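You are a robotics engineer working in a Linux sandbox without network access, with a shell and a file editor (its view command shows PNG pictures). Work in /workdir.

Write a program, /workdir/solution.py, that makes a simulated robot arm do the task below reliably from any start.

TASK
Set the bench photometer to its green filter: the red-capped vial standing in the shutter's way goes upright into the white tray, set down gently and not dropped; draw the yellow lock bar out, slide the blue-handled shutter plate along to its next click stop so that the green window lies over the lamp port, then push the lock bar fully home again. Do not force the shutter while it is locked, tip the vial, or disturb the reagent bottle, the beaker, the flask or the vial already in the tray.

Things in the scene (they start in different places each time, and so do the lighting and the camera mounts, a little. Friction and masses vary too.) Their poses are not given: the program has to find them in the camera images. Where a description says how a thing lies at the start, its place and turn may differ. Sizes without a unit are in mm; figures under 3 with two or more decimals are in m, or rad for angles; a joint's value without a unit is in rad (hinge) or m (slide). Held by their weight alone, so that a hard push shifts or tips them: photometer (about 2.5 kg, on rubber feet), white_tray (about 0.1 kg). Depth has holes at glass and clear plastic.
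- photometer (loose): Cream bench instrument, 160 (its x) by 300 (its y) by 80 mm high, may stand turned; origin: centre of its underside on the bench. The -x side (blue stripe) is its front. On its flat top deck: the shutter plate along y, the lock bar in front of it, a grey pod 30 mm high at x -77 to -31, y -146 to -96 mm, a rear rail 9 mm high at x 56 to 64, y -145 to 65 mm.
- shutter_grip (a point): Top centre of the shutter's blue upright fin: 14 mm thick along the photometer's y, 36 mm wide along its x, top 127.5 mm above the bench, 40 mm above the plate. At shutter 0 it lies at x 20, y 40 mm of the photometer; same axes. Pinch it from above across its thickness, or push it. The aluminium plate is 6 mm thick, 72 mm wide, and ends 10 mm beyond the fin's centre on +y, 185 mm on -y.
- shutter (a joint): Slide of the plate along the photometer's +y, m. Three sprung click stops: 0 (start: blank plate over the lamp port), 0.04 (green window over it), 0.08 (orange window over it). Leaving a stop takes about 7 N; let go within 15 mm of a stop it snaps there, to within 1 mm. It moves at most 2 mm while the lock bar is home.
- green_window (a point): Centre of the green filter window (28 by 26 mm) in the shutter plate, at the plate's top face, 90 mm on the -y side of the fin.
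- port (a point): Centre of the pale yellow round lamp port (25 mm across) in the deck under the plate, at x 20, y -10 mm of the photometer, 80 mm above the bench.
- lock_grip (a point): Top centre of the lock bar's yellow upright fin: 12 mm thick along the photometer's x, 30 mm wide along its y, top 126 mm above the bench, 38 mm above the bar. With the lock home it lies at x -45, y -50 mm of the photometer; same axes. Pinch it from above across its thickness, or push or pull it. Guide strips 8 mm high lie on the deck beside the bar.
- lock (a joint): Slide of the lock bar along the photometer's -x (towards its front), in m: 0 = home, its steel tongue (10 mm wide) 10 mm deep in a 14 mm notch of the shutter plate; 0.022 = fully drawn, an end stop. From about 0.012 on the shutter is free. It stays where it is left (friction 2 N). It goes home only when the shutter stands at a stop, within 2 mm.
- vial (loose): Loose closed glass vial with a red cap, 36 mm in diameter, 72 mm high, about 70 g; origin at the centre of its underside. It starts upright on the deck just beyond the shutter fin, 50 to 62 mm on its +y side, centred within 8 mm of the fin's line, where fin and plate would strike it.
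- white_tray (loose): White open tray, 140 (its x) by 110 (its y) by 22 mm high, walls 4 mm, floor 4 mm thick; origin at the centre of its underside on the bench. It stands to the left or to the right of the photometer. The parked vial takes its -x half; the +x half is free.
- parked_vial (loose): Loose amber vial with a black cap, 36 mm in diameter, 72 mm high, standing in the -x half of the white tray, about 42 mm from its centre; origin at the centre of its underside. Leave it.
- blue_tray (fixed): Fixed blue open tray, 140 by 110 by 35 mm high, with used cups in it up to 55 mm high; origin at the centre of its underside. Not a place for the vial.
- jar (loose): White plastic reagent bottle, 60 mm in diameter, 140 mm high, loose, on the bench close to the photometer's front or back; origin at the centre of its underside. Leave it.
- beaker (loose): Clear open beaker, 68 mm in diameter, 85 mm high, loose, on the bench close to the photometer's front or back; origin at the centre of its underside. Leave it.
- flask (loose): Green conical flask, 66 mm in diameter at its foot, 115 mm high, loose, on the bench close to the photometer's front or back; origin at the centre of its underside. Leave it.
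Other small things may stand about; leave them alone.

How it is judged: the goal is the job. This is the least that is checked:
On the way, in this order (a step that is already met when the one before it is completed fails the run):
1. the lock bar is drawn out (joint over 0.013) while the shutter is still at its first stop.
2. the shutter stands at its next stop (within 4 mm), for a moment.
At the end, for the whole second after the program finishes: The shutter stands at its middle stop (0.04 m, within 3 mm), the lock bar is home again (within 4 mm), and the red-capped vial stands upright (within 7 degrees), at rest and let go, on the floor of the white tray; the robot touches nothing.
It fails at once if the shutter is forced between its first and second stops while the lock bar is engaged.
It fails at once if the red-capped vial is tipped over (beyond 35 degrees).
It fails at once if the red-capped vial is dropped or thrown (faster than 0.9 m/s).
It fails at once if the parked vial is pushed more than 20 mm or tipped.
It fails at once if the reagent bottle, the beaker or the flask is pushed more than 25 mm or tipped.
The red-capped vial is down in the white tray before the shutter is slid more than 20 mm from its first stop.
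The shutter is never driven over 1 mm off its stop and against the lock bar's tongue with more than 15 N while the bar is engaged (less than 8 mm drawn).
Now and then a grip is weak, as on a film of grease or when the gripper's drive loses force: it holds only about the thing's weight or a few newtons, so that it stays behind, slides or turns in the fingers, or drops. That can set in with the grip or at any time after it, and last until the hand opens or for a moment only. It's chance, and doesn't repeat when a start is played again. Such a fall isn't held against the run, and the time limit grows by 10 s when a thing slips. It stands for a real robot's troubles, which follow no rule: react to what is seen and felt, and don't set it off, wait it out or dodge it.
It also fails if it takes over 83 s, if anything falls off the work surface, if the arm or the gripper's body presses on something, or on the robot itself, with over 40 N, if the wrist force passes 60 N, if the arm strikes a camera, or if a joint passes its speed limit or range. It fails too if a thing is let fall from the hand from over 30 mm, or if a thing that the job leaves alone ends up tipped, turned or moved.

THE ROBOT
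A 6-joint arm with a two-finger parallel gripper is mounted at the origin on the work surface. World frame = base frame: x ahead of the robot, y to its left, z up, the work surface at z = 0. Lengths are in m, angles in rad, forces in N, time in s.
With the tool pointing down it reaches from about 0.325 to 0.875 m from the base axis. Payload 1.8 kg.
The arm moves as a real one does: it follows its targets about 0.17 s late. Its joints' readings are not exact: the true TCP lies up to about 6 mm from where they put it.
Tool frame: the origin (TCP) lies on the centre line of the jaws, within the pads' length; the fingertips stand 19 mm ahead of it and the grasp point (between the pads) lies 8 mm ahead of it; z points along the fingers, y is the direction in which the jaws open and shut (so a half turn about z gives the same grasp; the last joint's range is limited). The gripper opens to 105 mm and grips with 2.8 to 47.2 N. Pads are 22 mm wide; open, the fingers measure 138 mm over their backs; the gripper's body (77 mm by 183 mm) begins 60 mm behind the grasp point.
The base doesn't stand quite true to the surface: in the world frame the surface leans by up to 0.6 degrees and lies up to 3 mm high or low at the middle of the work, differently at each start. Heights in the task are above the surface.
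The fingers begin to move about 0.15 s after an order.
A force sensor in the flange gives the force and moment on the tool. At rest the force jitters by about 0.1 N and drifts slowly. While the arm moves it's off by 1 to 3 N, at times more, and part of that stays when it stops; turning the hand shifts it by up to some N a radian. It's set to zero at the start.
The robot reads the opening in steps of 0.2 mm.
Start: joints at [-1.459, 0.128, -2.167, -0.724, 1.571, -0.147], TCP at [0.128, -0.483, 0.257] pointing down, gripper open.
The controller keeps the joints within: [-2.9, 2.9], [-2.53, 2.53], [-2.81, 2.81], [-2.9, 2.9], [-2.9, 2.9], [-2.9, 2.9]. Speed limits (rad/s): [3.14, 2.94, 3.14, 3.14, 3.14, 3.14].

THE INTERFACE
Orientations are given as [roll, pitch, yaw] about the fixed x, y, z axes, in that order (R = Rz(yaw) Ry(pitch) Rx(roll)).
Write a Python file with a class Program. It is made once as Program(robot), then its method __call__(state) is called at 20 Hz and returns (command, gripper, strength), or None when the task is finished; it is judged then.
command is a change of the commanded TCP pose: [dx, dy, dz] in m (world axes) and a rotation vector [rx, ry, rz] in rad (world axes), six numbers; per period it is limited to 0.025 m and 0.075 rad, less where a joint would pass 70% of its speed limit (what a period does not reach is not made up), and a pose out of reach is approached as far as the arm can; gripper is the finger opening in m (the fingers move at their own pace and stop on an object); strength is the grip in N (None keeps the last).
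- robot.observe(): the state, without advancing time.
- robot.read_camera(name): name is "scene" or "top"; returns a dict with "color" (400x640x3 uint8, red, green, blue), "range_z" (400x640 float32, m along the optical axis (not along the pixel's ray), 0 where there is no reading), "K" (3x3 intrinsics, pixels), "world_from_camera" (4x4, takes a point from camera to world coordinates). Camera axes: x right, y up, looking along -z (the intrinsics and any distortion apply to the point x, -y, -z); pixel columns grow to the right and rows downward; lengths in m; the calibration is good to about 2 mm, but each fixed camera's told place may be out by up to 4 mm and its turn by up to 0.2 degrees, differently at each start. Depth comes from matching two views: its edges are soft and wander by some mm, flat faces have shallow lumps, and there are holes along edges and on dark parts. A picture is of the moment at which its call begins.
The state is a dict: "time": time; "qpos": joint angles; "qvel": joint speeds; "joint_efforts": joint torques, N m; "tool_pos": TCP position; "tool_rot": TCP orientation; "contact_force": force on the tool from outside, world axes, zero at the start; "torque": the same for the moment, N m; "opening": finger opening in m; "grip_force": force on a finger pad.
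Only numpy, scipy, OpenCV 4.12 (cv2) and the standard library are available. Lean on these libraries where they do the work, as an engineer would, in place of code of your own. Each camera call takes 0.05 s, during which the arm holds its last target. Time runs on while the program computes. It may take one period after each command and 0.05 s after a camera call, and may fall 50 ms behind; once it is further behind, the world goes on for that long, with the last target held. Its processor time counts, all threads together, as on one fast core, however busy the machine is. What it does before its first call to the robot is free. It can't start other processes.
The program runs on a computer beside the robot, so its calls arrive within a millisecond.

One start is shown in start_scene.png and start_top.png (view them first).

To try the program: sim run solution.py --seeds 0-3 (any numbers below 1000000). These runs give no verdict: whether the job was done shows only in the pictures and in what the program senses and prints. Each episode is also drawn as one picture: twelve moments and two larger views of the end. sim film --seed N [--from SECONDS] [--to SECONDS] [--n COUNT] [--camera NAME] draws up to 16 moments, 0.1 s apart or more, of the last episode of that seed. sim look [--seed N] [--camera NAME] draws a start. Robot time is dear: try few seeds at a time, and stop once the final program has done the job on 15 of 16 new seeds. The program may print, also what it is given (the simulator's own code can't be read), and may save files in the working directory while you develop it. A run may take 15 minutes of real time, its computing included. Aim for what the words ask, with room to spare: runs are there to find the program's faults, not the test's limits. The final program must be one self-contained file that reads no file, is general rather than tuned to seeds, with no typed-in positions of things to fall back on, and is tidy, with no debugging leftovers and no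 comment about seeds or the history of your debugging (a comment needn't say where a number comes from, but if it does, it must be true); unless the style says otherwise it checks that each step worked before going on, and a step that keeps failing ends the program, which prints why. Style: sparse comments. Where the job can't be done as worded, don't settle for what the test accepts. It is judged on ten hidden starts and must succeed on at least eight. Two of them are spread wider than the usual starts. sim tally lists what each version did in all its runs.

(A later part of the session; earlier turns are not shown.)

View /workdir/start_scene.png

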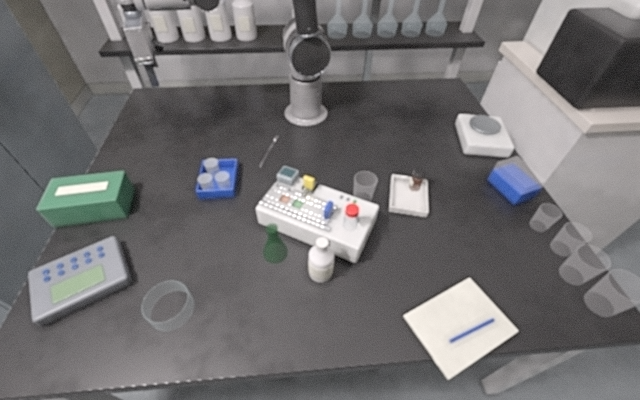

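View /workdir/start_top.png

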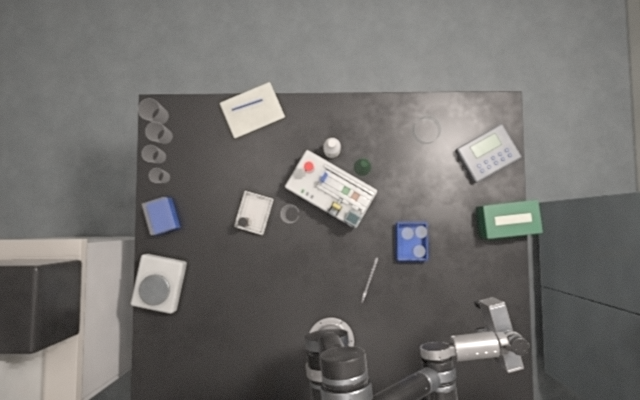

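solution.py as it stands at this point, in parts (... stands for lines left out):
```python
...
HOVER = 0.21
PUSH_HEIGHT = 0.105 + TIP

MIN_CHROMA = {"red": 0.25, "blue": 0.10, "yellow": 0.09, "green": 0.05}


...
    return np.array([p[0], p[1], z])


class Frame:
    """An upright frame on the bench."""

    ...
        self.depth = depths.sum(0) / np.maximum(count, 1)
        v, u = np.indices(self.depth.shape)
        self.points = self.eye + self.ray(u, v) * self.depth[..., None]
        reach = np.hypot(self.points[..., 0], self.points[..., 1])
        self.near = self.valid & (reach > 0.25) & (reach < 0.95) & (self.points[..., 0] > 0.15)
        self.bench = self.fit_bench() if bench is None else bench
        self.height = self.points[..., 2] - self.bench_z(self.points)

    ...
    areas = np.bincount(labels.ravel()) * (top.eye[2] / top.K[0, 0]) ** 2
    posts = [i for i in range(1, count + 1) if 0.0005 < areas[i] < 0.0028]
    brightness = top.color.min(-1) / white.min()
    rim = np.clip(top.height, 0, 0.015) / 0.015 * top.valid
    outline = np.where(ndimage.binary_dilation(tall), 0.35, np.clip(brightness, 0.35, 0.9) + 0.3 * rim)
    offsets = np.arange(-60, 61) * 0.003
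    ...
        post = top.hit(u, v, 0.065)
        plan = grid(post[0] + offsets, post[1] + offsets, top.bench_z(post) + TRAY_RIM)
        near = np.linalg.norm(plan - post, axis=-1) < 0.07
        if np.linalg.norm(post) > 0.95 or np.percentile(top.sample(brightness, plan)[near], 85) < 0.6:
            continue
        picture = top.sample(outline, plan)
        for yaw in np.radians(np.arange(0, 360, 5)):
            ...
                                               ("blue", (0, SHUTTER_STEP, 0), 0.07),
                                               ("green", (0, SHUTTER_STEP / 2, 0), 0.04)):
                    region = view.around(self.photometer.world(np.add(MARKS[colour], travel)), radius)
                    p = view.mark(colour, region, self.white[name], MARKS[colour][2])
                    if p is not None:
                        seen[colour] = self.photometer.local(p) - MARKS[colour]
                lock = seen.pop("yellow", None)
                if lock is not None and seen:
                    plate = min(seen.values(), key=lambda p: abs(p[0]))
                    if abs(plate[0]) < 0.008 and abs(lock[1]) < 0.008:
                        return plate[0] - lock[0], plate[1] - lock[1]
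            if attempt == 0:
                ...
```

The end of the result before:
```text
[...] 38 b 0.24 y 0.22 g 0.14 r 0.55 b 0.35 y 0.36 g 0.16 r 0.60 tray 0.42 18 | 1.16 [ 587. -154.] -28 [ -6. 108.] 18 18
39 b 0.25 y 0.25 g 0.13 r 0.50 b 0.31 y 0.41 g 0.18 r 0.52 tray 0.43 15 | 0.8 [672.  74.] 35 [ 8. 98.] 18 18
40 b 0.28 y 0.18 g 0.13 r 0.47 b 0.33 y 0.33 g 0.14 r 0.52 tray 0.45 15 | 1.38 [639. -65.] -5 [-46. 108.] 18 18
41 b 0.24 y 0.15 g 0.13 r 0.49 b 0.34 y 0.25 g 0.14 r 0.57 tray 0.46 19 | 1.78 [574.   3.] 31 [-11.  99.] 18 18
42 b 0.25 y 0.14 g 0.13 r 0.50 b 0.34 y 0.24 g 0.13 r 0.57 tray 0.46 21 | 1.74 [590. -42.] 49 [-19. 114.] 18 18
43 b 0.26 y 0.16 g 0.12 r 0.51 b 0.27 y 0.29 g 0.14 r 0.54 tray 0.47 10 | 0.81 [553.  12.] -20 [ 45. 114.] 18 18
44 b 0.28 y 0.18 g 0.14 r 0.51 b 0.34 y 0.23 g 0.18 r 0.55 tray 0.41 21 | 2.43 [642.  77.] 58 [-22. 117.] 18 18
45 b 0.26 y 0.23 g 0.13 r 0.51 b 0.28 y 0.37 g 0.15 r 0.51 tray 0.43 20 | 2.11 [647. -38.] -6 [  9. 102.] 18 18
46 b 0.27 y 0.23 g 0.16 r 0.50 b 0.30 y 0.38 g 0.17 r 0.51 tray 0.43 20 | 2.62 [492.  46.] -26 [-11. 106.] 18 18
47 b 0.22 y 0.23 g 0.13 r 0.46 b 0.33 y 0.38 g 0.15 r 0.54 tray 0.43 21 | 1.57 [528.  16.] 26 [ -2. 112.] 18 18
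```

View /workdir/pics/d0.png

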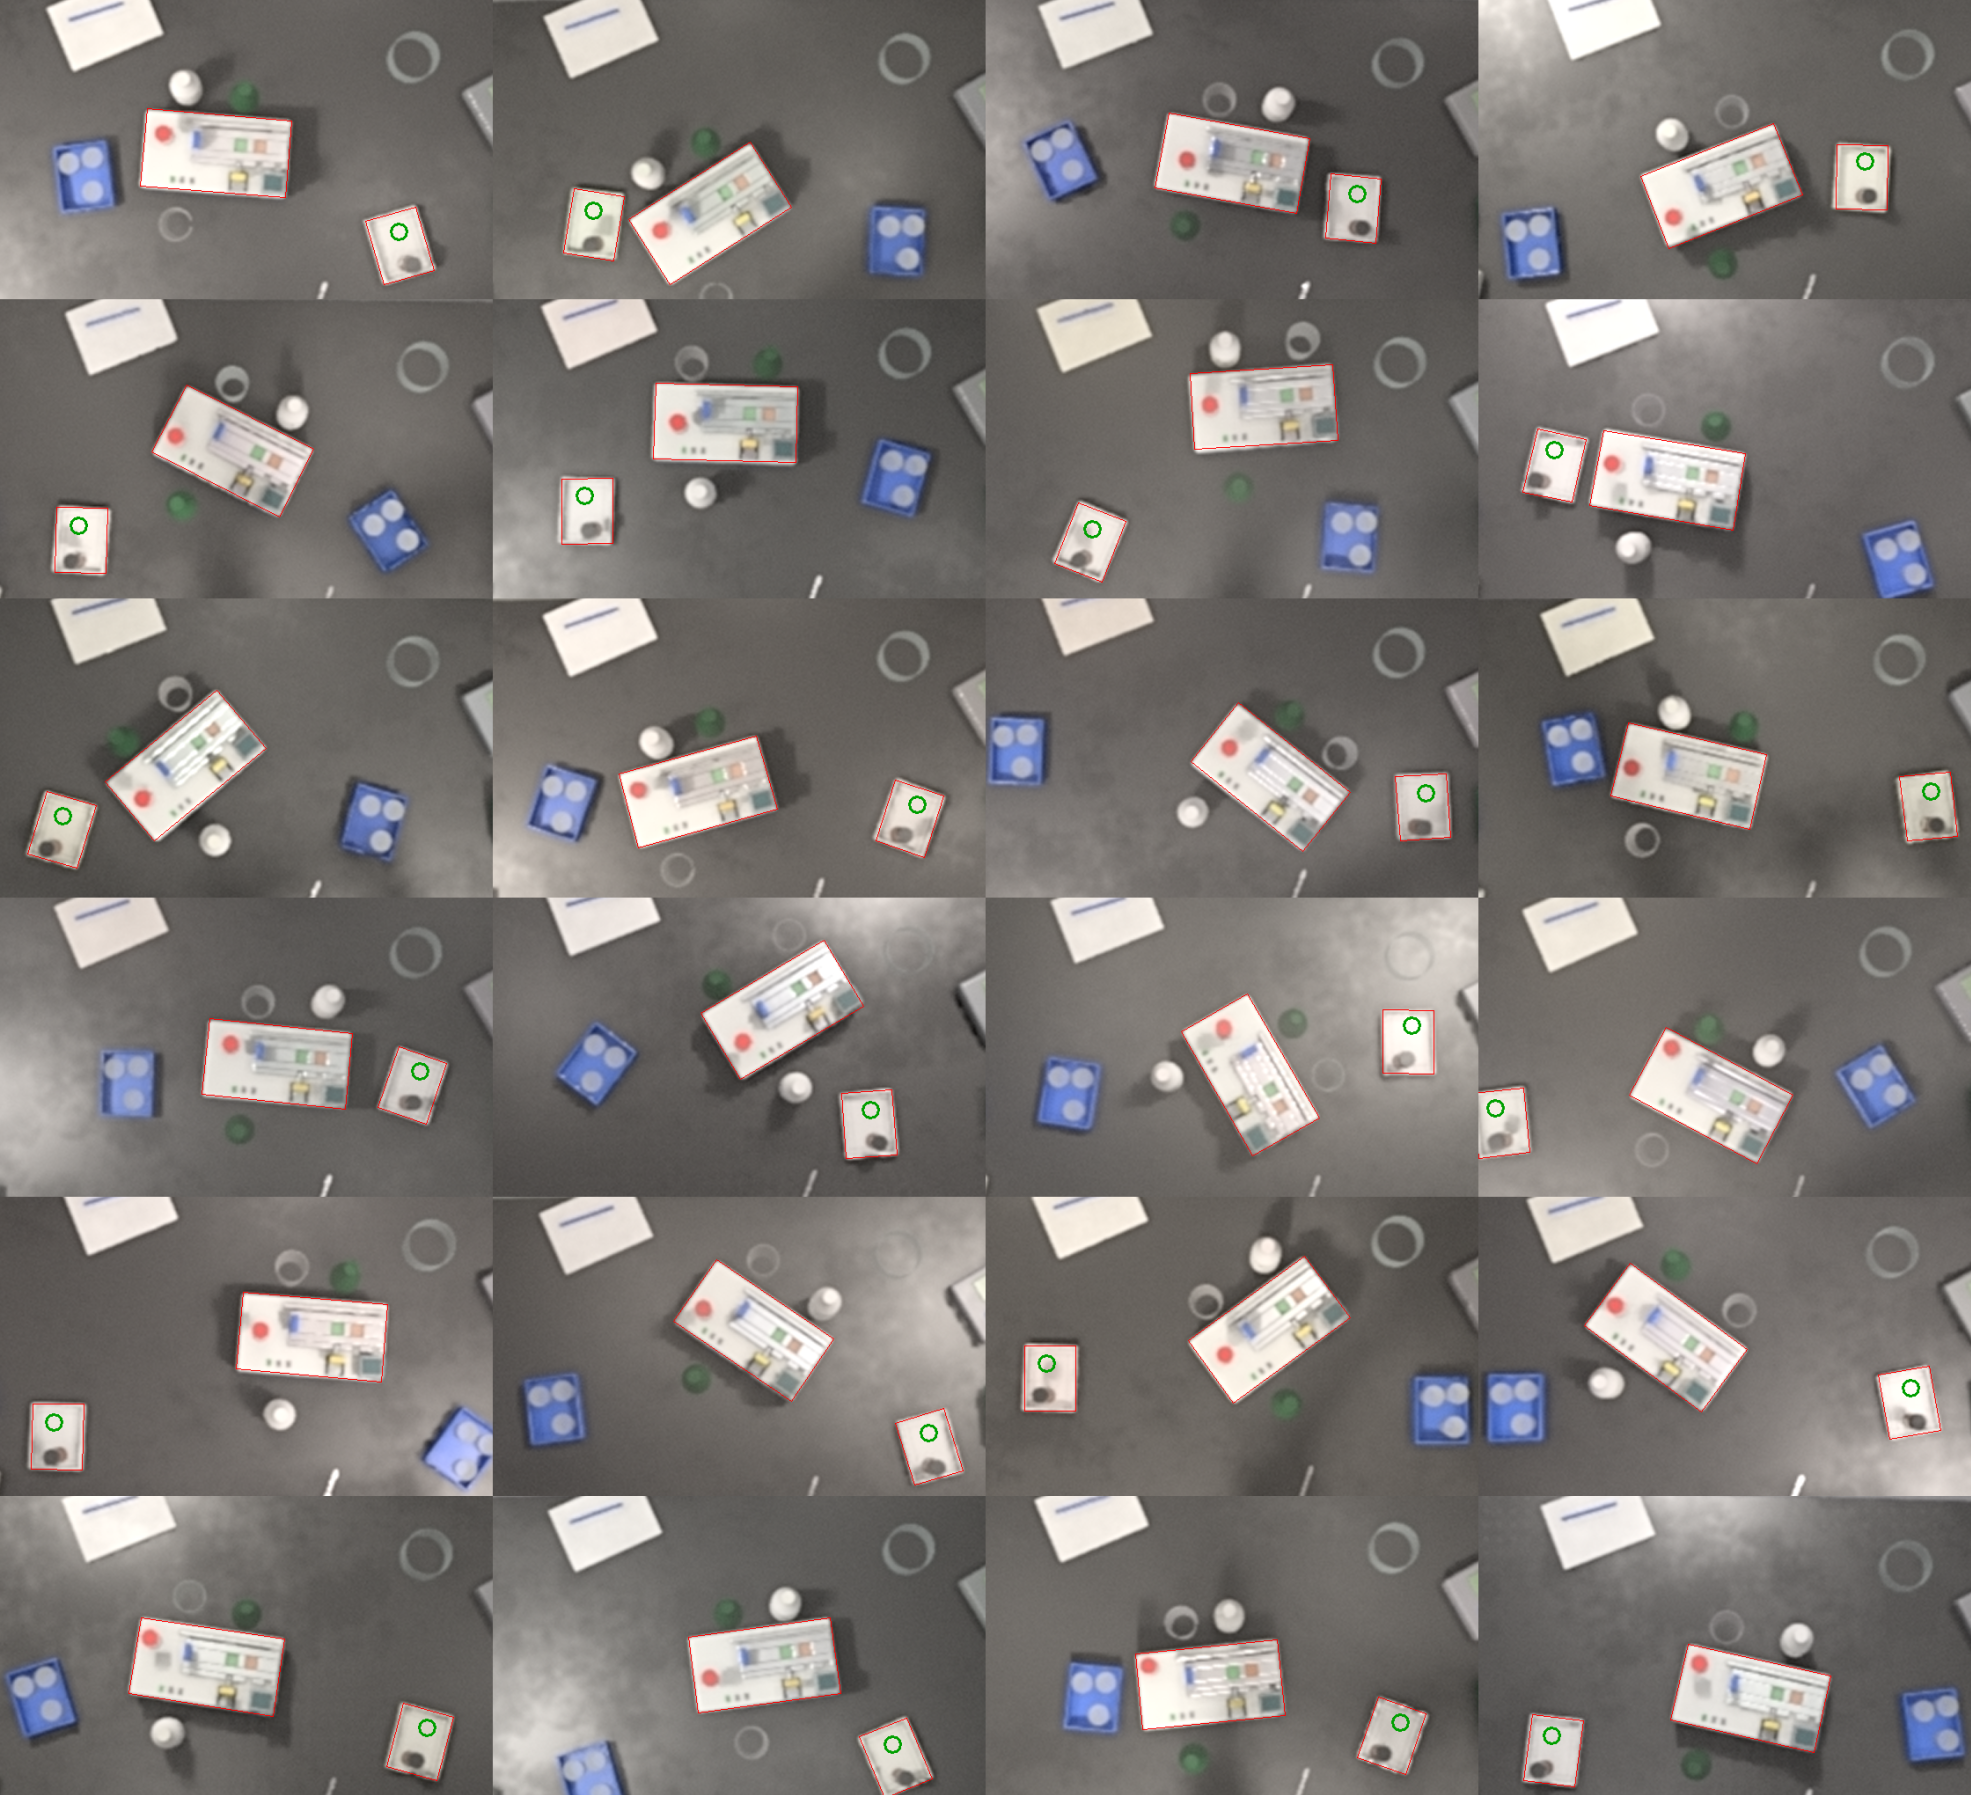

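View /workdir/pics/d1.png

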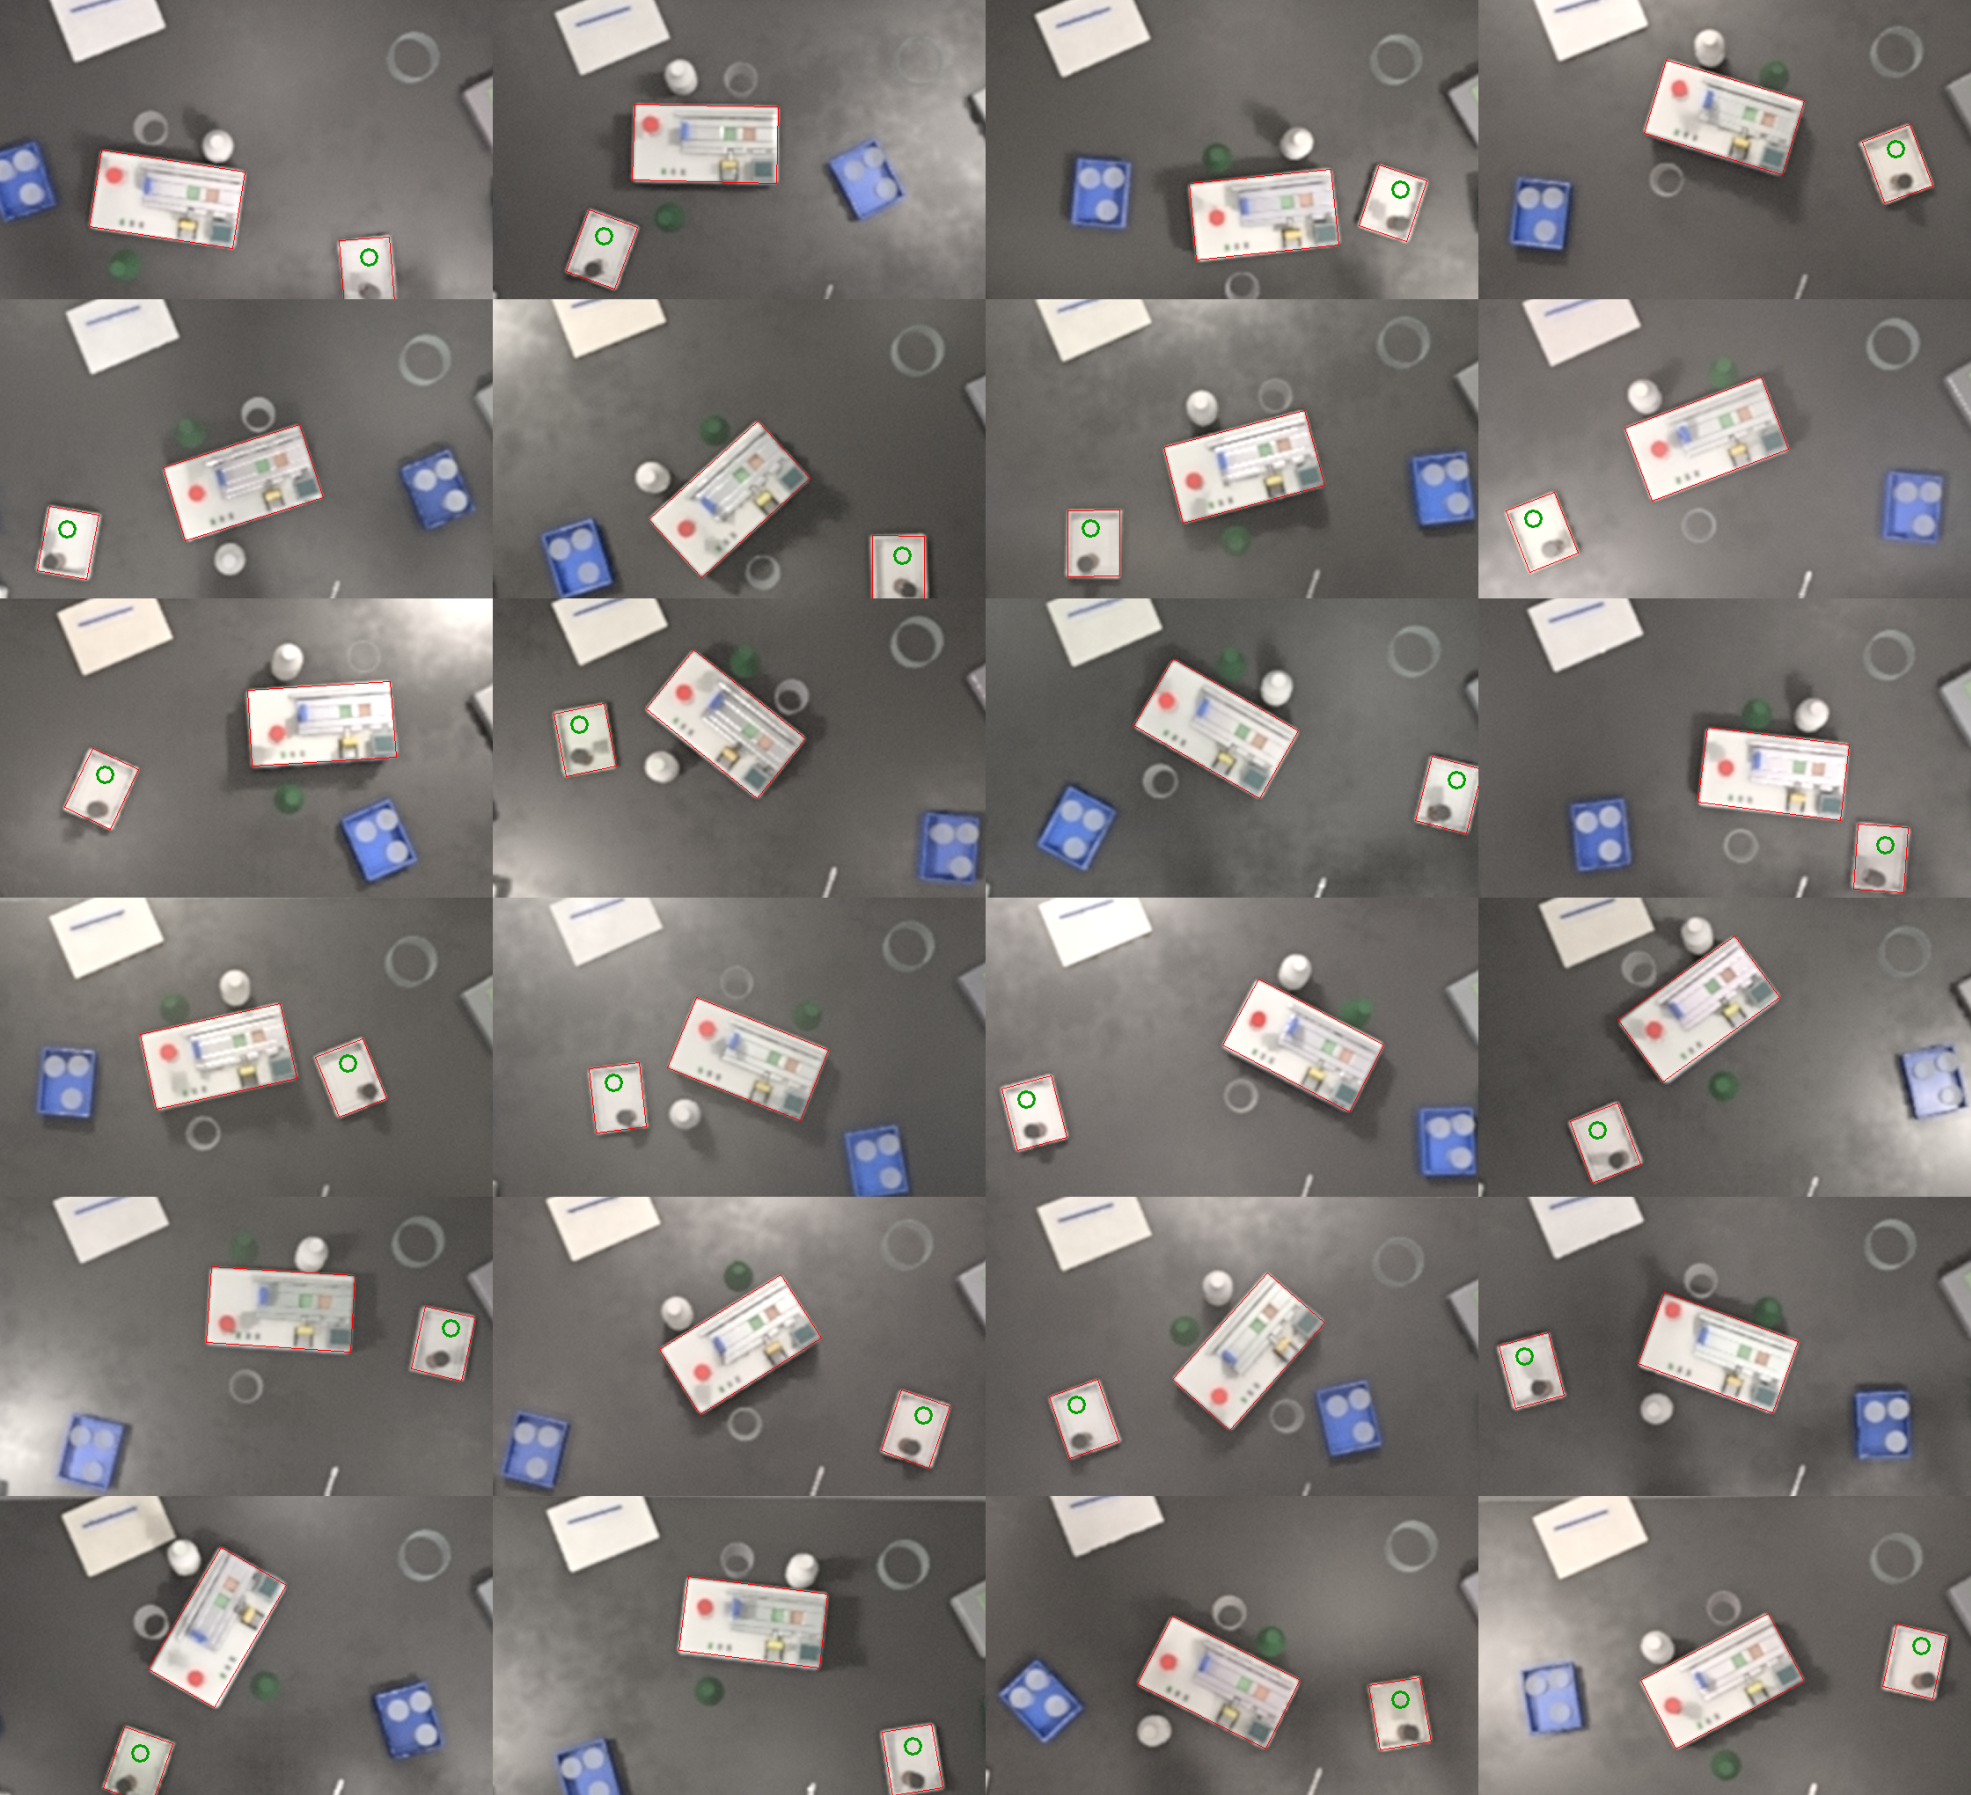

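```bash
cd /workdir; python3 - <<'E'
s=open('solution.py').read()
def rep(a,b):
    global s
    assert a in s,a
    s=s.replace(a,b)
rep('''        if np.linalg.norm(post) > 0.95 or np.percentile(top.sample(brightness, plan)[near], 85) < 0.6:
''','''        if not in_work_area(post) or np.mean(top.sample(low_and_bright, plan)[near]) < 0.15:
''')
rep('''    rim = np.clip(top.height''','''    low_and_bright = (brightness > 0.6) & top.valid & ~tall
    rim = np.clip(top.height''')
rep('''        reach = np.hypot(self.points[..., 0], self.points[..., 1])
        self.near = self.valid & (reach > 0.25) & (reach < 0.95) & (self.points[..., 0] > 0.15)
''','''        self.near = self.valid & in_work_area(self.points)
''')
rep('''class Frame:''','''def in_work_area(p):
    reach = np.hypot(p[..., 0], p[..., 1])
    return (reach > 0.25) & (reach < 0.95) & (p[..., 0] > 0.15)


class Frame:''')
rep('"yellow": 0.09','"yellow": 0.07')
rep('''                seen = {}
''','''                raised = ~view.valid | (view.height > DECK - 0.02)
                seen = {}
''')
rep("view.mark(colour, region, self.white[name], MARKS","view.mark(colour, region & raised, self.white[name], MARKS")
rep('''                lock = seen.pop("yellow", None)
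                if lock is not None and seen:
                    plate = min(seen.values(), key=lambda p: abs(p[0]))
                    if abs(plate[0]) < 0.008 and abs(lock[1]) < 0.008:
''','''                lock = seen.pop("yellow", None)
                for plate in seen.values():
                    if lock is not None and abs(lock[1]) < 0.008 and abs(plate[0]) < 0.008:
''')
open('solution.py','w').write(s)
E
cp pics/d0.png o0.png; cp pics/d1.png o1.png; python3 t3.py | awk -F'tray' '{print $2}' | awk '{printf "%s/%s ",$1,$4}'; cmp o0.png pics/d0.png; cmp o1.png pics/d1.png; rm o?.png; cat solution.py
```

```text
0.38/0.84 0.41/0.66 0.49/1.6 0.46/0.93 0.42/0.78 0.33/1.02 0.32/1.35 0.40/0.4 0.43/0.8 0.40/0.85 0.40/0.61 0.46/0.66 0.45/2.1 0.49/1.35 0.29/0.95 0.40/0.71 0.47/0.49 0.32/1.31 0.51/0.57 0.33/1.16 0.40/0.99 0.42/1.0 0.43/0.4 0.47/0.58 0.33/0.59 0.48/1.4 0.34/0.75 0.47/0.61 0.33/0.66 0.50/0.78 0.45/0.9 0.29/1.27 0.40/1.5 0.42/0.87 0.46/0.87 0.34/0.87 0.43/0.66 0.40/1.1 0.42/0.65 0.43/0.86 0.45/1.55 0.46/1.53 0.46/1.29 0.47/0.43 0.41/0.87 0.43/1.26 0.43/0.61 0.43/1.54 """Set the photometer to its green filter: clear the vial, unlock, slide the shutter, lock."""
from collections import namedtuple
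from itertools import product

import cv2
import numpy as np
from scipy import ndimage
from scipy.spatial.transform import Rotation

DT = 0.05
UP = np.array([0.0, 0.0, 1.0])
TRIES = 3

# Photometer frame, with shutter and lock at 0.
DECK, DECK_HALF, FIN_TOP = 0.080, np.array([0.080, 0.150]), 0.1275
MARKS = {"blue": (0.020, 0.040, 0.110), "yellow": (-0.045, -0.050, 0.110), "green": (0.020, -0.050, 0.086)}
PHOTOMETER_BOXES = ((-0.080, 0.080, -0.150, 0.150, DECK), (-0.016, 0.064, -0.145, 0.050, 0.088),
                    (-0.077, -0.031, -0.146, -0.096, 0.110), (0.002, 0.038, 0.033, 0.047, FIN_TOP),
                    (-0.051, -0.039, -0.065, -0.035, FIN_TOP))
LOCK_TRAVEL, LOCK_HALF = 0.022, 0.006
SHUTTER_STEP, SHUTTER_HALF = 0.040, 0.007

VIAL_RADIUS, VIAL_HEIGHT, CAP_CENTRE = 0.018, 0.072, 0.0655

# Tray frame; the last box is wherever the parked vial may stand.
TRAY_HALF, TRAY_FLOOR, TRAY_RIM, TRAY_SPOT = np.array([0.070, 0.055]), 0.004, 0.022, 0.031
TRAY_BOXES = ((-0.070, 0.070, -0.055, -0.051, TRAY_RIM), (-0.070, 0.070, 0.051, 0.055, TRAY_RIM),
              (-0.070, -0.066, -0.055, 0.055, TRAY_RIM), (0.066, 0.070, -0.055, 0.055, TRAY_RIM),
              (-0.060, -0.024, -0.040, 0.040, TRAY_FLOOR + VIAL_HEIGHT))

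# Tool frame and arm links.
TIP, GRASP_POINT, PAD_HALF, FINGER = 0.019, 0.008, 0.011, 0.0165
BODY_HALF, BODY_TOP, BODY_BOTTOM, BRACKET = np.array([0.021, 0.0915]), 0.156, 0.052, 0.056
SHOULDER, UPPER_ARM, FOREARM, SIDE_OFFSET, WRIST_LINK, HAND_LENGTH = 0.277, 0.3937, 0.3212, 0.0731, 0.2038, 0.1972
JOINT_RANGE = np.array([2.8, 2.45, 2.74, 2.8, 2.8, 2.75])

GRIP = 25.0
RELEASE = 0.056
HOVER = 0.21
PUSH_HEIGHT = 0.105 + TIP

MIN_CHROMA = {"red": 0.25, "blue": 0.10, "yellow": 0.07, "green": 0.05}


# `tilt` swings the fingers from straight down towards the heading `yaw` of the tool's x.
Pose = namedtuple("Pose", "pos yaw tilt", defaults=[0.0])
Vial = namedtuple("Vial", "base axis")
# `along`: height of the grasp point on the vial; `final_tilt`: the tilt at which the vial is upright.
Grasp = namedtuple("Grasp", "pose opening along final_tilt")


class Fault(Exception):
    """A step went wrong."""


class WeakGrip(Fault):
    """The vial is between the fingers but not held firmly."""


def heading(v):
    return np.arctan2(v[1], v[0])


def wrap(angle, period=2 * np.pi):
    return (angle + period / 2) % period - period / 2


def direction(angle):
    return np.array([np.cos(angle), np.sin(angle), 0.0])


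def grid(xs, ys, z):
    return np.stack(np.broadcast_arrays(np.asarray(xs)[:, None], np.asarray(ys)[None], z), -1)


def box_tops(boxes):
    return np.vstack([grid(np.arange(x0, x1 + 1e-6, 0.002), np.arange(y0, y1 + 1e-6, 0.002), z).reshape(-1, 3)
                      for x0, x1, y0, y1, z in boxes])


def at_height(p, z):
    return np.array([p[0], p[1], z])


def in_work_area(p):
    reach = np.hypot(p[..., 0], p[..., 1])
    return (reach > 0.25) & (reach < 0.95) & (p[..., 0] > 0.15)


class Frame:
    """An upright frame on the bench."""

    def __init__(self, origin, yaw):
        self.origin, self.yaw = np.asarray(origin, float), yaw
        self.x, self.y = direction(yaw), direction(yaw + np.pi / 2)
        self.axes = np.array([self.x, self.y, UP])

    def world(self, p):
        return self.origin + np.asarray(p) @ self.axes

    def local(self, p):
        return (p - self.origin) @ self.axes.T

    def covers(self, p, half):
        return (np.abs(self.local(p)[..., :2]) < half).all(-1)


class View:
    """Averaged pictures of one camera; `shift` corrects its told place."""

    def __init__(self, shots, shift, bench=None):
        self.K = shots[0]["K"]
        self.rot = shots[0]["world_from_camera"][:3, :3]
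        self.eye = shots[0]["world_from_camera"][:3, 3] + shift
        self.color = np.mean([s["color"] for s in shots], 0, dtype=np.float32)
        depths = np.array([s["range_z"] for s in shots])
        count = (depths > 0).sum(0)
        self.valid = 2 * count > len(shots)
        self.depth = depths.sum(0) / np.maximum(count, 1)
        v, u = np.indices(self.depth.shape)
        self.points = self.eye + self.ray(u, v) * self.depth[..., None]
        self.near = self.valid & in_work_area(self.points)
        self.bench = self.fit_bench() if bench is None else bench
        self.height = self.points[..., 2] - self.bench_z(self.points)

    def fit_bench(self):
        p = self.points[self.near & (np.abs(self.points[..., 2]) < 0.03) & (np.abs(self.points[..., 1]) < 0.45)][::5]
        rows = np.c_[p[:, :2], np.ones(len(p))]
        keep = np.ones(len(p), bool)
        for _ in range(4):
            plane = np.linalg.lstsq(rows[keep], p[keep, 2], rcond=None)[0]
            error = p[:, 2] - rows @ plane
            keep = np.abs(error) < 2.5 * error[keep].std()
        return plane

    def bench_z(self, p):
        return p[..., :2] @ self.bench[:2] + self.bench[2]

    def ray(self, u, v):
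        x, y = (u - self.K[0, 2]) / self.K[0, 0], (self.K[1, 2] - v) / self.K[1, 1]
        return np.stack([x, y, -np.ones_like(x)], -1) @ self.rot.T

    def hit(self, u, v, height):
        """Where a pixel's ray is `height` above the bench."""
        ray = self.ray(u, v)
        length = (self.bench_z(self.eye) + height - self.eye[2]) / (ray[..., 2] - ray[..., :2] @ self.bench[:2])
        return self.eye + ray * length[..., None]

    def pixel(self, p):
        q = (p - self.eye) @ self.rot
        return self.K[0, 2] - self.K[0, 0] * q[..., 0] / q[..., 2], self.K[1, 2] + self.K[1, 1] * q[..., 1] / q[..., 2]

    def sample(self, image, p):
        u, v = self.pixel(p)
        return cv2.remap(image.astype(np.float32), u.astype(np.float32), v.astype(np.float32), cv2.INTER_LINEAR)

    def around(self, p, radius):
        """Mask of the pixels that look within `radius` of a point."""
        u, v = self.pixel(p)
        size = radius * self.K[0, 0] / ((self.eye - p) @ self.rot[:, 2])
        return cv2.circle(np.zeros(self.depth.shape, np.uint8), (int(round(u)), int(round(v))), int(size), 1, -1) > 0

    def blob(self, colour, region, white):
        """Centre (u, v) and mask of the strongest patch of a colour in a region, or None."""
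        r, g, b = cv2.split(self.color * np.float32(white.mean() / white))
        chroma = {"red": lambda: r - np.maximum(g, b) - np.abs(g - b),
                  "blue": lambda: b - np.maximum(r, g),
                  "yellow": lambda: np.minimum(r, g) - b - np.abs(r - g) / 2,
                  "green": lambda: g - np.maximum(r, b)}[colour]()
        chroma = cv2.GaussianBlur(chroma / (np.maximum(np.maximum(r, g), b) + 10), (0, 0), 0.8) * region
        peak = chroma.max()
        if peak < MIN_CHROMA[colour]:
            return None
        labels = cv2.connectedComponents((chroma > 0.45 * peak).astype(np.uint8))[1]
        mask = labels == labels.flat[chroma.argmax()]
        if mask.sum() < 12:
            return None
        v, u = np.nonzero(mask)
        weight = np.minimum(chroma[mask] - 0.4 * peak, 0.25 * peak)
        return np.average(u, weights=weight), np.average(v, weights=weight), mask

    def mark(self, colour, region, white, height):
        found = self.blob(colour, region, white)
        return None if found is None else self.hit(found[0], found[1], height)

    def cap(self, region, white):
        """Pixel (u, v) of the red cap and the height of its top, or None."""
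        found = self.blob("red", region, white)
        if found is None or (found[2] & self.valid).sum() < 10:
            return None
        return found[0], found[1], np.percentile(self.height[found[2] & self.valid], 80)


def find_deck(view):
    """Mask of the raised patch whose area is most like the photometer's, and its colour."""
    raised = (view.near & (view.height > DECK - 0.015) & (view.height < DECK + 0.08)).astype(np.uint8)
    count, labels = cv2.connectedComponents(cv2.morphologyEx(raised, cv2.MORPH_CLOSE, np.ones((3, 3))))
    if count < 2:
        raise Fault("the photometer is not in sight")
    areas = np.bincount(labels.ravel(), ((view.depth / view.K[0, 0]) ** 2).ravel())[1:]
    deck = ndimage.binary_fill_holes(labels == 1 + np.argmin(np.abs(areas - 0.160 * 0.300)))
    return deck, np.median(view.color[deck], 0)


def fit_photometer(view, marks):
    model = np.array([MARKS[name] for name in marks]) * [1, 1, 0]
    seen = np.array(list(marks.values())) * [1, 1, 0]
    a, b = model - model.mean(0), seen - seen.mean(0)
    frame = Frame(np.zeros(3), np.arctan2(np.cross(a, b)[:, 2].sum(), (a * b).sum()))
    origin = seen.mean(0) - frame.world(model.mean(0))
    if np.abs(frame.world(model) + origin - seen).max() > 0.008:
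        raise Fault("the coloured marks do not match the photometer")
    return Frame(at_height(origin, view.bench_z(origin)), frame.yaw)


def find_photometer(top, deck, white):
    marks = {name: top.mark(name, deck, white, MARKS[name][2]) for name in ("blue", "yellow")}
    if any(p is None for p in marks.values()):
        raise Fault("the photometer's handles are not in sight")
    window = fit_photometer(top, marks).world(MARKS["green"])
    window = top.mark("green", top.around(window, 0.028), white, MARKS["green"][2])
    if window is not None:
        marks["green"] = window
    return fit_photometer(top, marks), marks


def find_tray(top, white):
    """Match the tray's bright, raised outline around each thing that could be the parked vial."""
    tall = top.valid & (top.height > 0.05)
    labels, count = ndimage.label(ndimage.binary_opening(tall | ~top.valid, np.ones((2, 2))))
    areas = np.bincount(labels.ravel()) * (top.eye[2] / top.K[0, 0]) ** 2
    posts = [i for i in range(1, count + 1) if 0.0005 < areas[i] < 0.0028]
    brightness = top.color.min(-1) / white.min()
    low_and_bright = (brightness > 0.6) & top.valid & ~tall
    rim = np.clip(top.height, 0, 0.015) / 0.015 * top.valid
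    outline = np.where(ndimage.binary_dilation(tall), 0.35, np.clip(brightness, 0.35, 0.9) + 0.3 * rim)
    offsets = np.arange(-60, 61) * 0.003
    best = (0.15, None)
    for v, u in ndimage.center_of_mass(labels > 0, labels, posts):
        post = top.hit(u, v, 0.065)
        plan = grid(post[0] + offsets, post[1] + offsets, top.bench_z(post) + TRAY_RIM)
        near = np.linalg.norm(plan - post, axis=-1) < 0.07
        if not in_work_area(post) or np.mean(top.sample(low_and_bright, plan)[near]) < 0.15:
            continue
        picture = top.sample(outline, plan)
        for yaw in np.radians(np.arange(0, 360, 5)):
            local = Frame(post, yaw).local(plan)[..., :2]
            outside = (np.abs(local[25:-25, 25:-25]) - TRAY_HALF).max(-1)
            inner, outer = (outside < 0) & (outside > -0.012), (outside > 0) & (outside < 0.012)
            score = cv2.filter2D(picture, -1, np.float32(inner / inner.sum() - outer / outer.sum()))
            score *= (np.abs(local - [0.042, 0]) < [0.022, 0.04]).all(-1)
            i = np.unravel_index(score.argmax(), score.shape)
            if score[i] > best[0]:
                tray = Frame(plan[i] - TRAY_RIM * UP, yaw)
                if top.sample(brightness, tray.world(grid([0.01, 0.03, 0.05], [-0.03, 0, 0.03], 0))).mean() > 0.6:
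                    best = (score[i], tray)
    if best[1] is None:
        raise Fault("the white tray is not in sight")
    return best[1]


def find_obstacles(top, deck, photometer, tray):
    """Points on the tops of everything but the red-capped vial; all glass counts as tall as the flask."""
    solid = top.points[top.near & (top.height > 0.03) & (top.height < 0.2)]
    labels = ndimage.label(~top.valid & ~ndimage.binary_dilation(deck, iterations=2))[0]
    v, u = np.nonzero((labels > 0) & (np.bincount(labels.ravel())[labels] > 30))
    seen = np.vstack([solid, top.hit(u, v, 0.06) + 0.055 * UP])
    seen = seen[~photometer.covers(seen, DECK_HALF + 0.01) & ~tray.covers(seen, TRAY_HALF + 0.015)]
    return np.vstack([seen, photometer.world(box_tops(PHOTOMETER_BOXES)), tray.world(box_tops(TRAY_BOXES))])


def lying_axis(top, old_holes, cap):
    """Direction from a lying vial's foot to its cap: its glass leaves a new hole in the depth."""
    v, u = np.nonzero(~top.valid & ~old_holes & top.around(cap, 0.08))
    glass = top.hit(u, v, cap[2] - top.bench_z(cap))
    bodies = [Frame(cap + 0.036 * direction(a), a).covers(glass, [0.032, VIAL_RADIUS + 0.003])
              for a in np.radians(np.arange(0, 360, 5))]
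    body = max(bodies, key=np.sum)
    if body.sum() < 35:
        raise Fault("cannot tell how the fallen vial lies")
    return direction(heading(cap - glass[body].mean(0)))


def hand_error(view, pos, rot):
    """Offset of the gripper's body as a camera sees it from where the joints put it."""
    cloud = (view.points[view.valid] - pos) @ rot
    cloud = cloud[np.linalg.norm(cloud + [0, 0, 0.12], axis=1) < 0.15]
    flip = np.r_[np.sign(((view.eye - pos) @ rot)[:2]), -1]
    cloud = cloud * flip
    faces = np.r_[BODY_HALF, BODY_TOP]
    error = np.zeros(3)
    for band in (0.016, 0.008, 0.004):
        x, y, z = (cloud - error).T
        wall = (z > 0.09) & (z < BODY_TOP - 0.012)
        patches = (wall & (np.abs(y) < 0.07), wall & (np.abs(x) < 0.013), (np.abs(x) < 0.013) & (y > 0.04) & (y < 0.08))
        for axis, patch in enumerate(patches):
            gaps = cloud[patch, axis] - faces[axis]
            gaps = gaps[np.abs(gaps - error[axis]) < band]
            if len(gaps) < 10:
                raise Fault("the scene camera does not see the gripper")
            error[axis] = np.median(gaps)
    return rot @ (error * flip)


def orientation(yaw, tilt):
    return Rotation.from_euler("xyz", [np.pi, -tilt, yaw])


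def between(a, b, share):
    """A pose on the way from a to b, going round the base."""
    ends = np.array([[np.hypot(*p.pos[:2]), heading(p.pos), p.pos[2], p.yaw, p.tilt] for p in (a, b)])
    radius, angle, z, yaw, tilt = [1 - share, share] @ ends
    return Pose(radius * direction(angle) + z * UP, yaw, tilt)


def arm_posture(pose):
    """Joint angles for a pose (elbow straight if out of reach) and the two ends of the wrist link."""
    x, _, z = orientation(pose.yaw, pose.tilt).as_matrix().T
    wrist = pose.pos - HAND_LENGTH * z
    q1 = heading(wrist) - np.arcsin(min(SIDE_OFFSET / np.hypot(*wrist[:2]), 1.0))
    out = direction(q1)
    pitch = np.arctan2(-z[2], z @ out)
    link = np.sin(pitch) * out + np.cos(pitch) * UP
    knuckle = wrist - WRIST_LINK * link
< truncated lines 325-510 >
...p.bench_z(p))
            if seen is not None:
                gaps.append(seen - p)
        if len(gaps) < 2:
            raise Fault("the scene camera does not see the photometer")
        gap = np.median(gaps, 0)
        tray = find_tray(top, self.white["top"])
        self.obstacles = find_obstacles(top, deck, photometer, tray) + gap
        self.old_holes = ~top.valid
        self.photometer = Frame(photometer.origin + gap, photometer.yaw)
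        self.tray = Frame(at_height(tray.origin + gap, scene.bench_z(tray.origin + gap)), tray.yaw)
        self.vial = Vial(marks["red"] + gap - CAP_CENTRE * UP, UP)
        self.scene_eye = scene.eye
        self.bench = {"scene": scene.bench, "top": top.bench}
        self.shift_camera("top", gap)

    def shift_camera(self, name, by):
        self.shift[name] = self.shift[name] + by
        self.bench[name] = self.bench[name] + [0, 0, by[2] - self.bench[name][:2] @ by[:2]]

    def calibrate(self):
        """Show the hand corner-on to the scene camera and take the survey into the arm's own coordinates."""
        spot = at_height(self.vial.base, HOVER)
        for side in (1, -1):
            yield from self.move(Pose(spot, heading(self.scene_eye - spot) + side * np.radians(45)))
            state = self.robot.observe()
            try:
                error = hand_error(self.view("scene", 3), state["tool_pos"],
                                   Rotation.from_euler("xyz", state["tool_rot"]).as_matrix())
                break
            except Fault:
                if side < 0:
                    raise
        for name in self.shift:
            self.shift_camera(name, -error)
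        for points in (self.photometer.origin, self.tray.origin, self.vial.base, self.obstacles):
            points -= error
        self.map = HeightMap(self.obstacles, self.bench["scene"])

    def stand_aside(self):
        """Take the arm out of both cameras' way."""
        yield from self.rise()
        side = heading(self.photometer.origin) - np.sign(self.photometer.local(self.tray.origin)[1]) * 0.8
        yield from self.travel(Pose(0.45 * direction(side) + 0.25 * UP, side), speed=0.4)

    def read_slides(self):
        """The (lock, shutter) travels, from the handles' and the window's places relative to each other."""
        for attempt in range(2):
            for name in ("scene", "top"):
                view = self.view(name)
                raised = ~view.valid | (view.height > DECK - 0.02)
                seen = {}
                for colour, travel, radius in (("yellow", (-LOCK_TRAVEL / 2, 0, 0), 0.045),
                                               ("blue", (0, SHUTTER_STEP, 0), 0.07),
                                               ("green", (0, SHUTTER_STEP / 2, 0), 0.04)):
                    region = view.around(self.photometer.world(np.add(MARKS[colour], travel)), radius)
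                    p = view.mark(colour, region & raised, self.white[name], MARKS[colour][2])
                    if p is not None:
                        seen[colour] = self.photometer.local(p) - MARKS[colour]
                lock = seen.pop("yellow", None)
                for plate in seen.values():
                    if lock is not None and abs(lock[1]) < 0.008 and abs(plate[0]) < 0.008:
                        return plate[0] - lock[0], plate[1] - lock[1]
            if attempt == 0:
                yield from self.stand_aside()
        raise Fault("the lock and the shutter are not in sight")

    def in_tray(self, cap):
        """Whether a cap there is on a vial that stands on the tray's floor."""
        level = self.tray.local(cap)[2] - TRAY_FLOOR - CAP_CENTRE
        return abs(level) < 0.012 and self.tray.covers(cap, TRAY_HALF - VIAL_RADIUS + 0.002)

    def see_vial_in_tray(self):
        view = self.view("scene")
        cap = view.cap(view.around(self.tray.origin + CAP_CENTRE * UP, 0.09), self.white["scene"])
        return cap is not None and self.in_tray(view.hit(cap[0], cap[1], cap[2] - VIAL_HEIGHT + CAP_CENTRE))

    def look_for_vial(self):
        top, scene = self.view("top"), self.view("scene")
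        seen = top.cap(ndimage.binary_dilation(top.near, iterations=3), self.white["top"])
        if seen is None:
            raise Fault("the red-capped vial is not in sight")
        u, v, height = seen
        closer = scene.cap(scene.around(top.hit(u, v, height), 0.04), self.white["scene"])
        height = height if closer is None else closer[2]
        cap = top.hit(u, v, height)
        floor = 0.0
        if height > DECK + 0.01 and self.photometer.covers(cap, DECK_HALF + 0.03):
            floor = DECK
        elif self.tray.covers(cap, TRAY_HALF):
            floor = TRAY_FLOOR
        if height - floor > 0.058:
            floor = floor if height - floor < VIAL_HEIGHT + 0.004 else height - VIAL_HEIGHT
            return Vial(top.hit(u, v, floor + CAP_CENTRE) - CAP_CENTRE * UP, UP)
        cap = top.hit(u, v, floor + VIAL_RADIUS)
        axis = lying_axis(top, self.old_holes, cap)
        ledge = np.clip(self.map.under(cap - 0.03 * axis) + VIAL_RADIUS - cap[2], 0, 0.01)
        return Vial(cap - CAP_CENTRE * axis + ledge * UP, axis)

    def find_vial(self):
        """Look from a clear view until the vial is seen at rest."""
        yield from self.stand_aside()
        vial = self.look_for_vial()
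        for _ in range(10):
            yield from self.wait(0.3)
            before, vial = vial, self.look_for_vial()
            if np.linalg.norm(vial.base - before.base + CAP_CENTRE * (vial.axis - before.axis)) < 0.003:
                return vial
        raise Fault("the vial does not come to rest")

    def cap_in_hand(self):
        """Height of the cap over the TCP if the scene camera sees it there, else None."""
        pos = self.robot.observe()["tool_pos"]
        view = self.view("scene", 1)
        found = view.blob("red", view.around(pos, 0.06), self.white["scene"])
        if found is None:
            return None
        ray = view.ray(found[0], found[1])
        return view.eye[2] + ray[2] * ((pos - view.eye)[:2] @ ray[:2]) / (ray[:2] @ ray[:2]) - pos[2]

    # The vial

    def plan_place(self, grasp):
        """The roomiest pose that stands the held vial in the tray's free half, or None."""
        options = []
        for y in (0.0, -0.015, 0.015):
            point = self.tray.world([TRAY_SPOT, y, TRAY_FLOOR + grasp.along])
            for yaw in yaws_at(point):
                pose = pinch_pose(point, yaw, grasp.final_tilt)
                room = self.map.room(pose, RELEASE)
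                if room > 0.005:
                    options.append((room - 0.3 * abs(y) - 0.001 * abs(yaw - grasp.pose.yaw), pose))
        return max(options, key=lambda option: option[0])[1] if options else None

    def plan_transfer(self):
        options = [(self.map.room(grasp.pose, grasp.opening), penalty, grasp)
                   for grasp, penalty in grasp_options(self.vial, self.pose.yaw)]
        hopeless = set()
        for room, _, grasp in sorted(options, key=lambda option: option[1] - option[0]):
            hold = (grasp.along, grasp.final_tilt)
            if room > 0 and hold not in hopeless:
                place = self.plan_place(grasp)
                if place is not None:
                    return grasp, place
                hopeless.add(hold)
        raise Fault("there is no room to take the vial and stand it in the tray")

    def holding(self):
        return self.opening == 0 and self.state["opening"] > 2 * VIAL_RADIUS - 0.006

    def carry(self, motion, least_grip=0.0):
        """Run a motion, feeling that the vial stays between the fingers."""
        for command in motion:
            yield command
            if not self.holding():
                raise Fault("the vial slipped from the fingers")
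            if self.state["grip_force"] < least_grip:
                raise WeakGrip("the grip on the vial went weak")

    def grasp_vial(self, grasp):
        self.opening = grasp.opening
        yield from self.travel(grasp.pose._replace(pos=at_height(grasp.pose.pos, max(HOVER, grasp.pose.pos[2] + 0.07))))
        yield from self.glide(grasp.pose._replace(pos=grasp.pose.pos + 0.055 * UP))
        yield from self.move(grasp.pose, speed=0.06, limit=8.0)
        yield from self.set_jaws(0.0)
        if abs(self.state["opening"] - 2 * VIAL_RADIUS) > 0.004:
            yield from self.set_jaws(grasp.opening)
            raise Fault("the jaws did not close on the vial")

    def lift_vial(self, z):
        """Lift a little, see that the vial came along, then lift to `z`."""
        before = self.cap_in_hand()
        yield from self.carry(self.move(self.shifted(0.025 * UP), speed=0.08), GRIP / 2)
        after = self.cap_in_hand()
        if before is not None and after is not None and before - after > 0.008:
            raise WeakGrip("the vial slides in the fingers")
        yield from self.carry(self.rise(z, speed=0.12), GRIP / 2)
        yield from self.carry(self.wait(0.15), GRIP / 2)

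    def set_down(self, pose):
        """Lower by feel, for the vial may hang lower than it was gripped, and let go."""
        if self.pose.pos[2] > pose.pos[2] + 0.045:
            yield from self.carry(self.move(pose._replace(pos=pose.pos + 0.045 * UP), speed=0.15))
        else:
            yield from self.carry(self.wait(0.3))
        height = self.pose.pos[2] - pose.pos[2]
        yield from self.carry(self.press(-UP, [(height - 0.006, 0.025, 5.0), (0.015, 0.008, 2.5)]))
        yield from self.set_jaws(RELEASE)
        yield from self.rise()

    def transfer_vial(self, grasp, place):
        way = np.array([between(grasp.pose, place, share).pos for share in np.linspace(0, 1, 80)])
        highest = max(self.map.under(way + 0.03 * direction(a), wide=True).max() for a in np.arange(8) * np.pi / 4)
        z = max(highest + 0.09, grasp.pose.pos[2] + 0.055, place.pos[2] + 0.055, HOVER if grasp.final_tilt else 0)
        yield from self.grasp_vial(grasp)
        try:
            yield from self.lift_vial(z)
        except WeakGrip:
            yield from self.set_down(grasp.pose)
            raise
        yield from self.carry(self.travel(place._replace(pos=at_height(place.pos, z)), speed=0.25))
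        yield from self.set_down(place)

    def clear_vial(self):
        for _ in range(TRIES + 1):
            plan = self.plan_transfer()
            try:
                yield from self.transfer_vial(*plan)
                yield from self.wait(0.2)
                if self.see_vial_in_tray():
                    return
            except Fault as fault:
                if self.holding():
                    raise
                print("Looking for the vial again:", fault)
            self.vial = yield from self.find_vial()
            if self.vial.axis[2] > 0.5 and self.in_tray(self.vial.base + CAP_CENTRE * UP):
                return
        raise Fault("the vial cannot be brought into the tray")

    # The slides, pushed with the shut fingers

    def push(self, face, way, travel, overrun, force):
        """Come down behind a handle and push it; `face` is where the TCP is at first touch.

        Gives how far past `travel` the hand was stopped, or None if nothing stopped it.
        """
        gap, slow = 0.008, 0.005 if overrun else 0.0
        start = Pose(face - gap * way, heading(face) + wrap(self.photometer.yaw - heading(face), np.pi))
        self.opening = 0.0
        yield from self.travel(start._replace(pos=start.pos + (HOVER - PUSH_HEIGHT) * UP))
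        yield from self.glide(start._replace(pos=start.pos + (FIN_TOP + TIP + 0.012 - PUSH_HEIGHT) * UP))
        yield from self.move(start, speed=0.06, limit=8.0)
        stopped = yield from self.press(way, [(gap + travel - slow, 0.016, force), (slow + overrun, 0.005, force)])
        yield from self.wait(0.1)
        beyond = (self.state["tool_pos"] - face) @ way - travel
        yield from self.glide(self.shifted(-0.007 * way), limit=30.0)
        yield from self.wait(0.15)
        return beyond if stopped else None

    def attempt(self, push):
        """Make a push, then withdraw and look: gives its result and the (lock, shutter) travels."""
        try:
            result = yield from push
        except Fault as fault:
            print("Push broken off:", fault)
            result = None
        yield from self.rise(self.photometer.origin[2] + HOVER)
        yield from self.wait(0.25)
        lock, shutter = yield from self.read_slides()
        return result, np.clip(lock, 0, LOCK_TRAVEL), shutter

    def set_lock(self, goal):
        """Push the lock bar against its end stop at `goal`; gives the shutter's travel."""
        x, y, _ = MARKS["yellow"]
        sign = -1 if goal else 1
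        way, lock = sign * self.photometer.x, LOCK_TRAVEL - goal
        for _ in range(TRIES):
            face = self.photometer.world([x - lock - sign * (LOCK_HALF + PAD_HALF), y, PUSH_HEIGHT])
            beyond, lock, shutter = yield from self.attempt(self.push(face, way, abs(goal - lock), 0.009, 6.0))
            if beyond is not None and beyond > (-0.007 if goal else -0.003) and abs(lock - goal) < 0.006:
                # The end stop places the photometer better than the cameras do.
                self.photometer.origin += beyond * way
                return shutter
        raise Fault("the lock bar does not " + ("come out" if goal else "go home"))

    def set_shutter(self, shutter):
        """Push the shutter to just short of the green stop, which draws it in."""
        x, y, _ = MARKS["blue"]
        for _ in range(TRIES):
            sign = np.sign(SHUTTER_STEP - shutter)
            face = self.photometer.world([x, y + shutter - sign * (SHUTTER_HALF + FINGER), PUSH_HEIGHT])
            push = self.push(face, sign * self.photometer.y, abs(SHUTTER_STEP - shutter) - 0.003, 0.0, 14.0)
            _, lock, shutter = yield from self.attempt(push)
            if abs(shutter - SHUTTER_STEP) < 0.007:
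                return
            if lock < LOCK_TRAVEL - 0.006:
                yield from self.set_lock(LOCK_TRAVEL)
        raise Fault("the shutter does not go to the green stop")

    def run(self):
        self.rotation = Rotation.from_euler("xyz", self.state["tool_rot"])
        self.pose = Pose(np.array(self.state["tool_pos"]), self.state["tool_rot"][2])
        for tries_left in reversed(range(TRIES)):
            try:
                self.survey({name: self.shots(name, 3) for name in self.shift})
                break
            except Fault:
                if not tries_left:
                    raise
        yield from self.calibrate()
        yield from self.clear_vial()
        yield from self.set_lock(LOCK_TRAVEL)
        yield from self.set_shutter(0.0)
        shutter = yield from self.set_lock(0.0)
        if abs(shutter - SHUTTER_STEP) > 0.007:
            raise Fault("the shutter has left the green stop")
        print("Done: vial in the tray, green filter set, lock home.")
```

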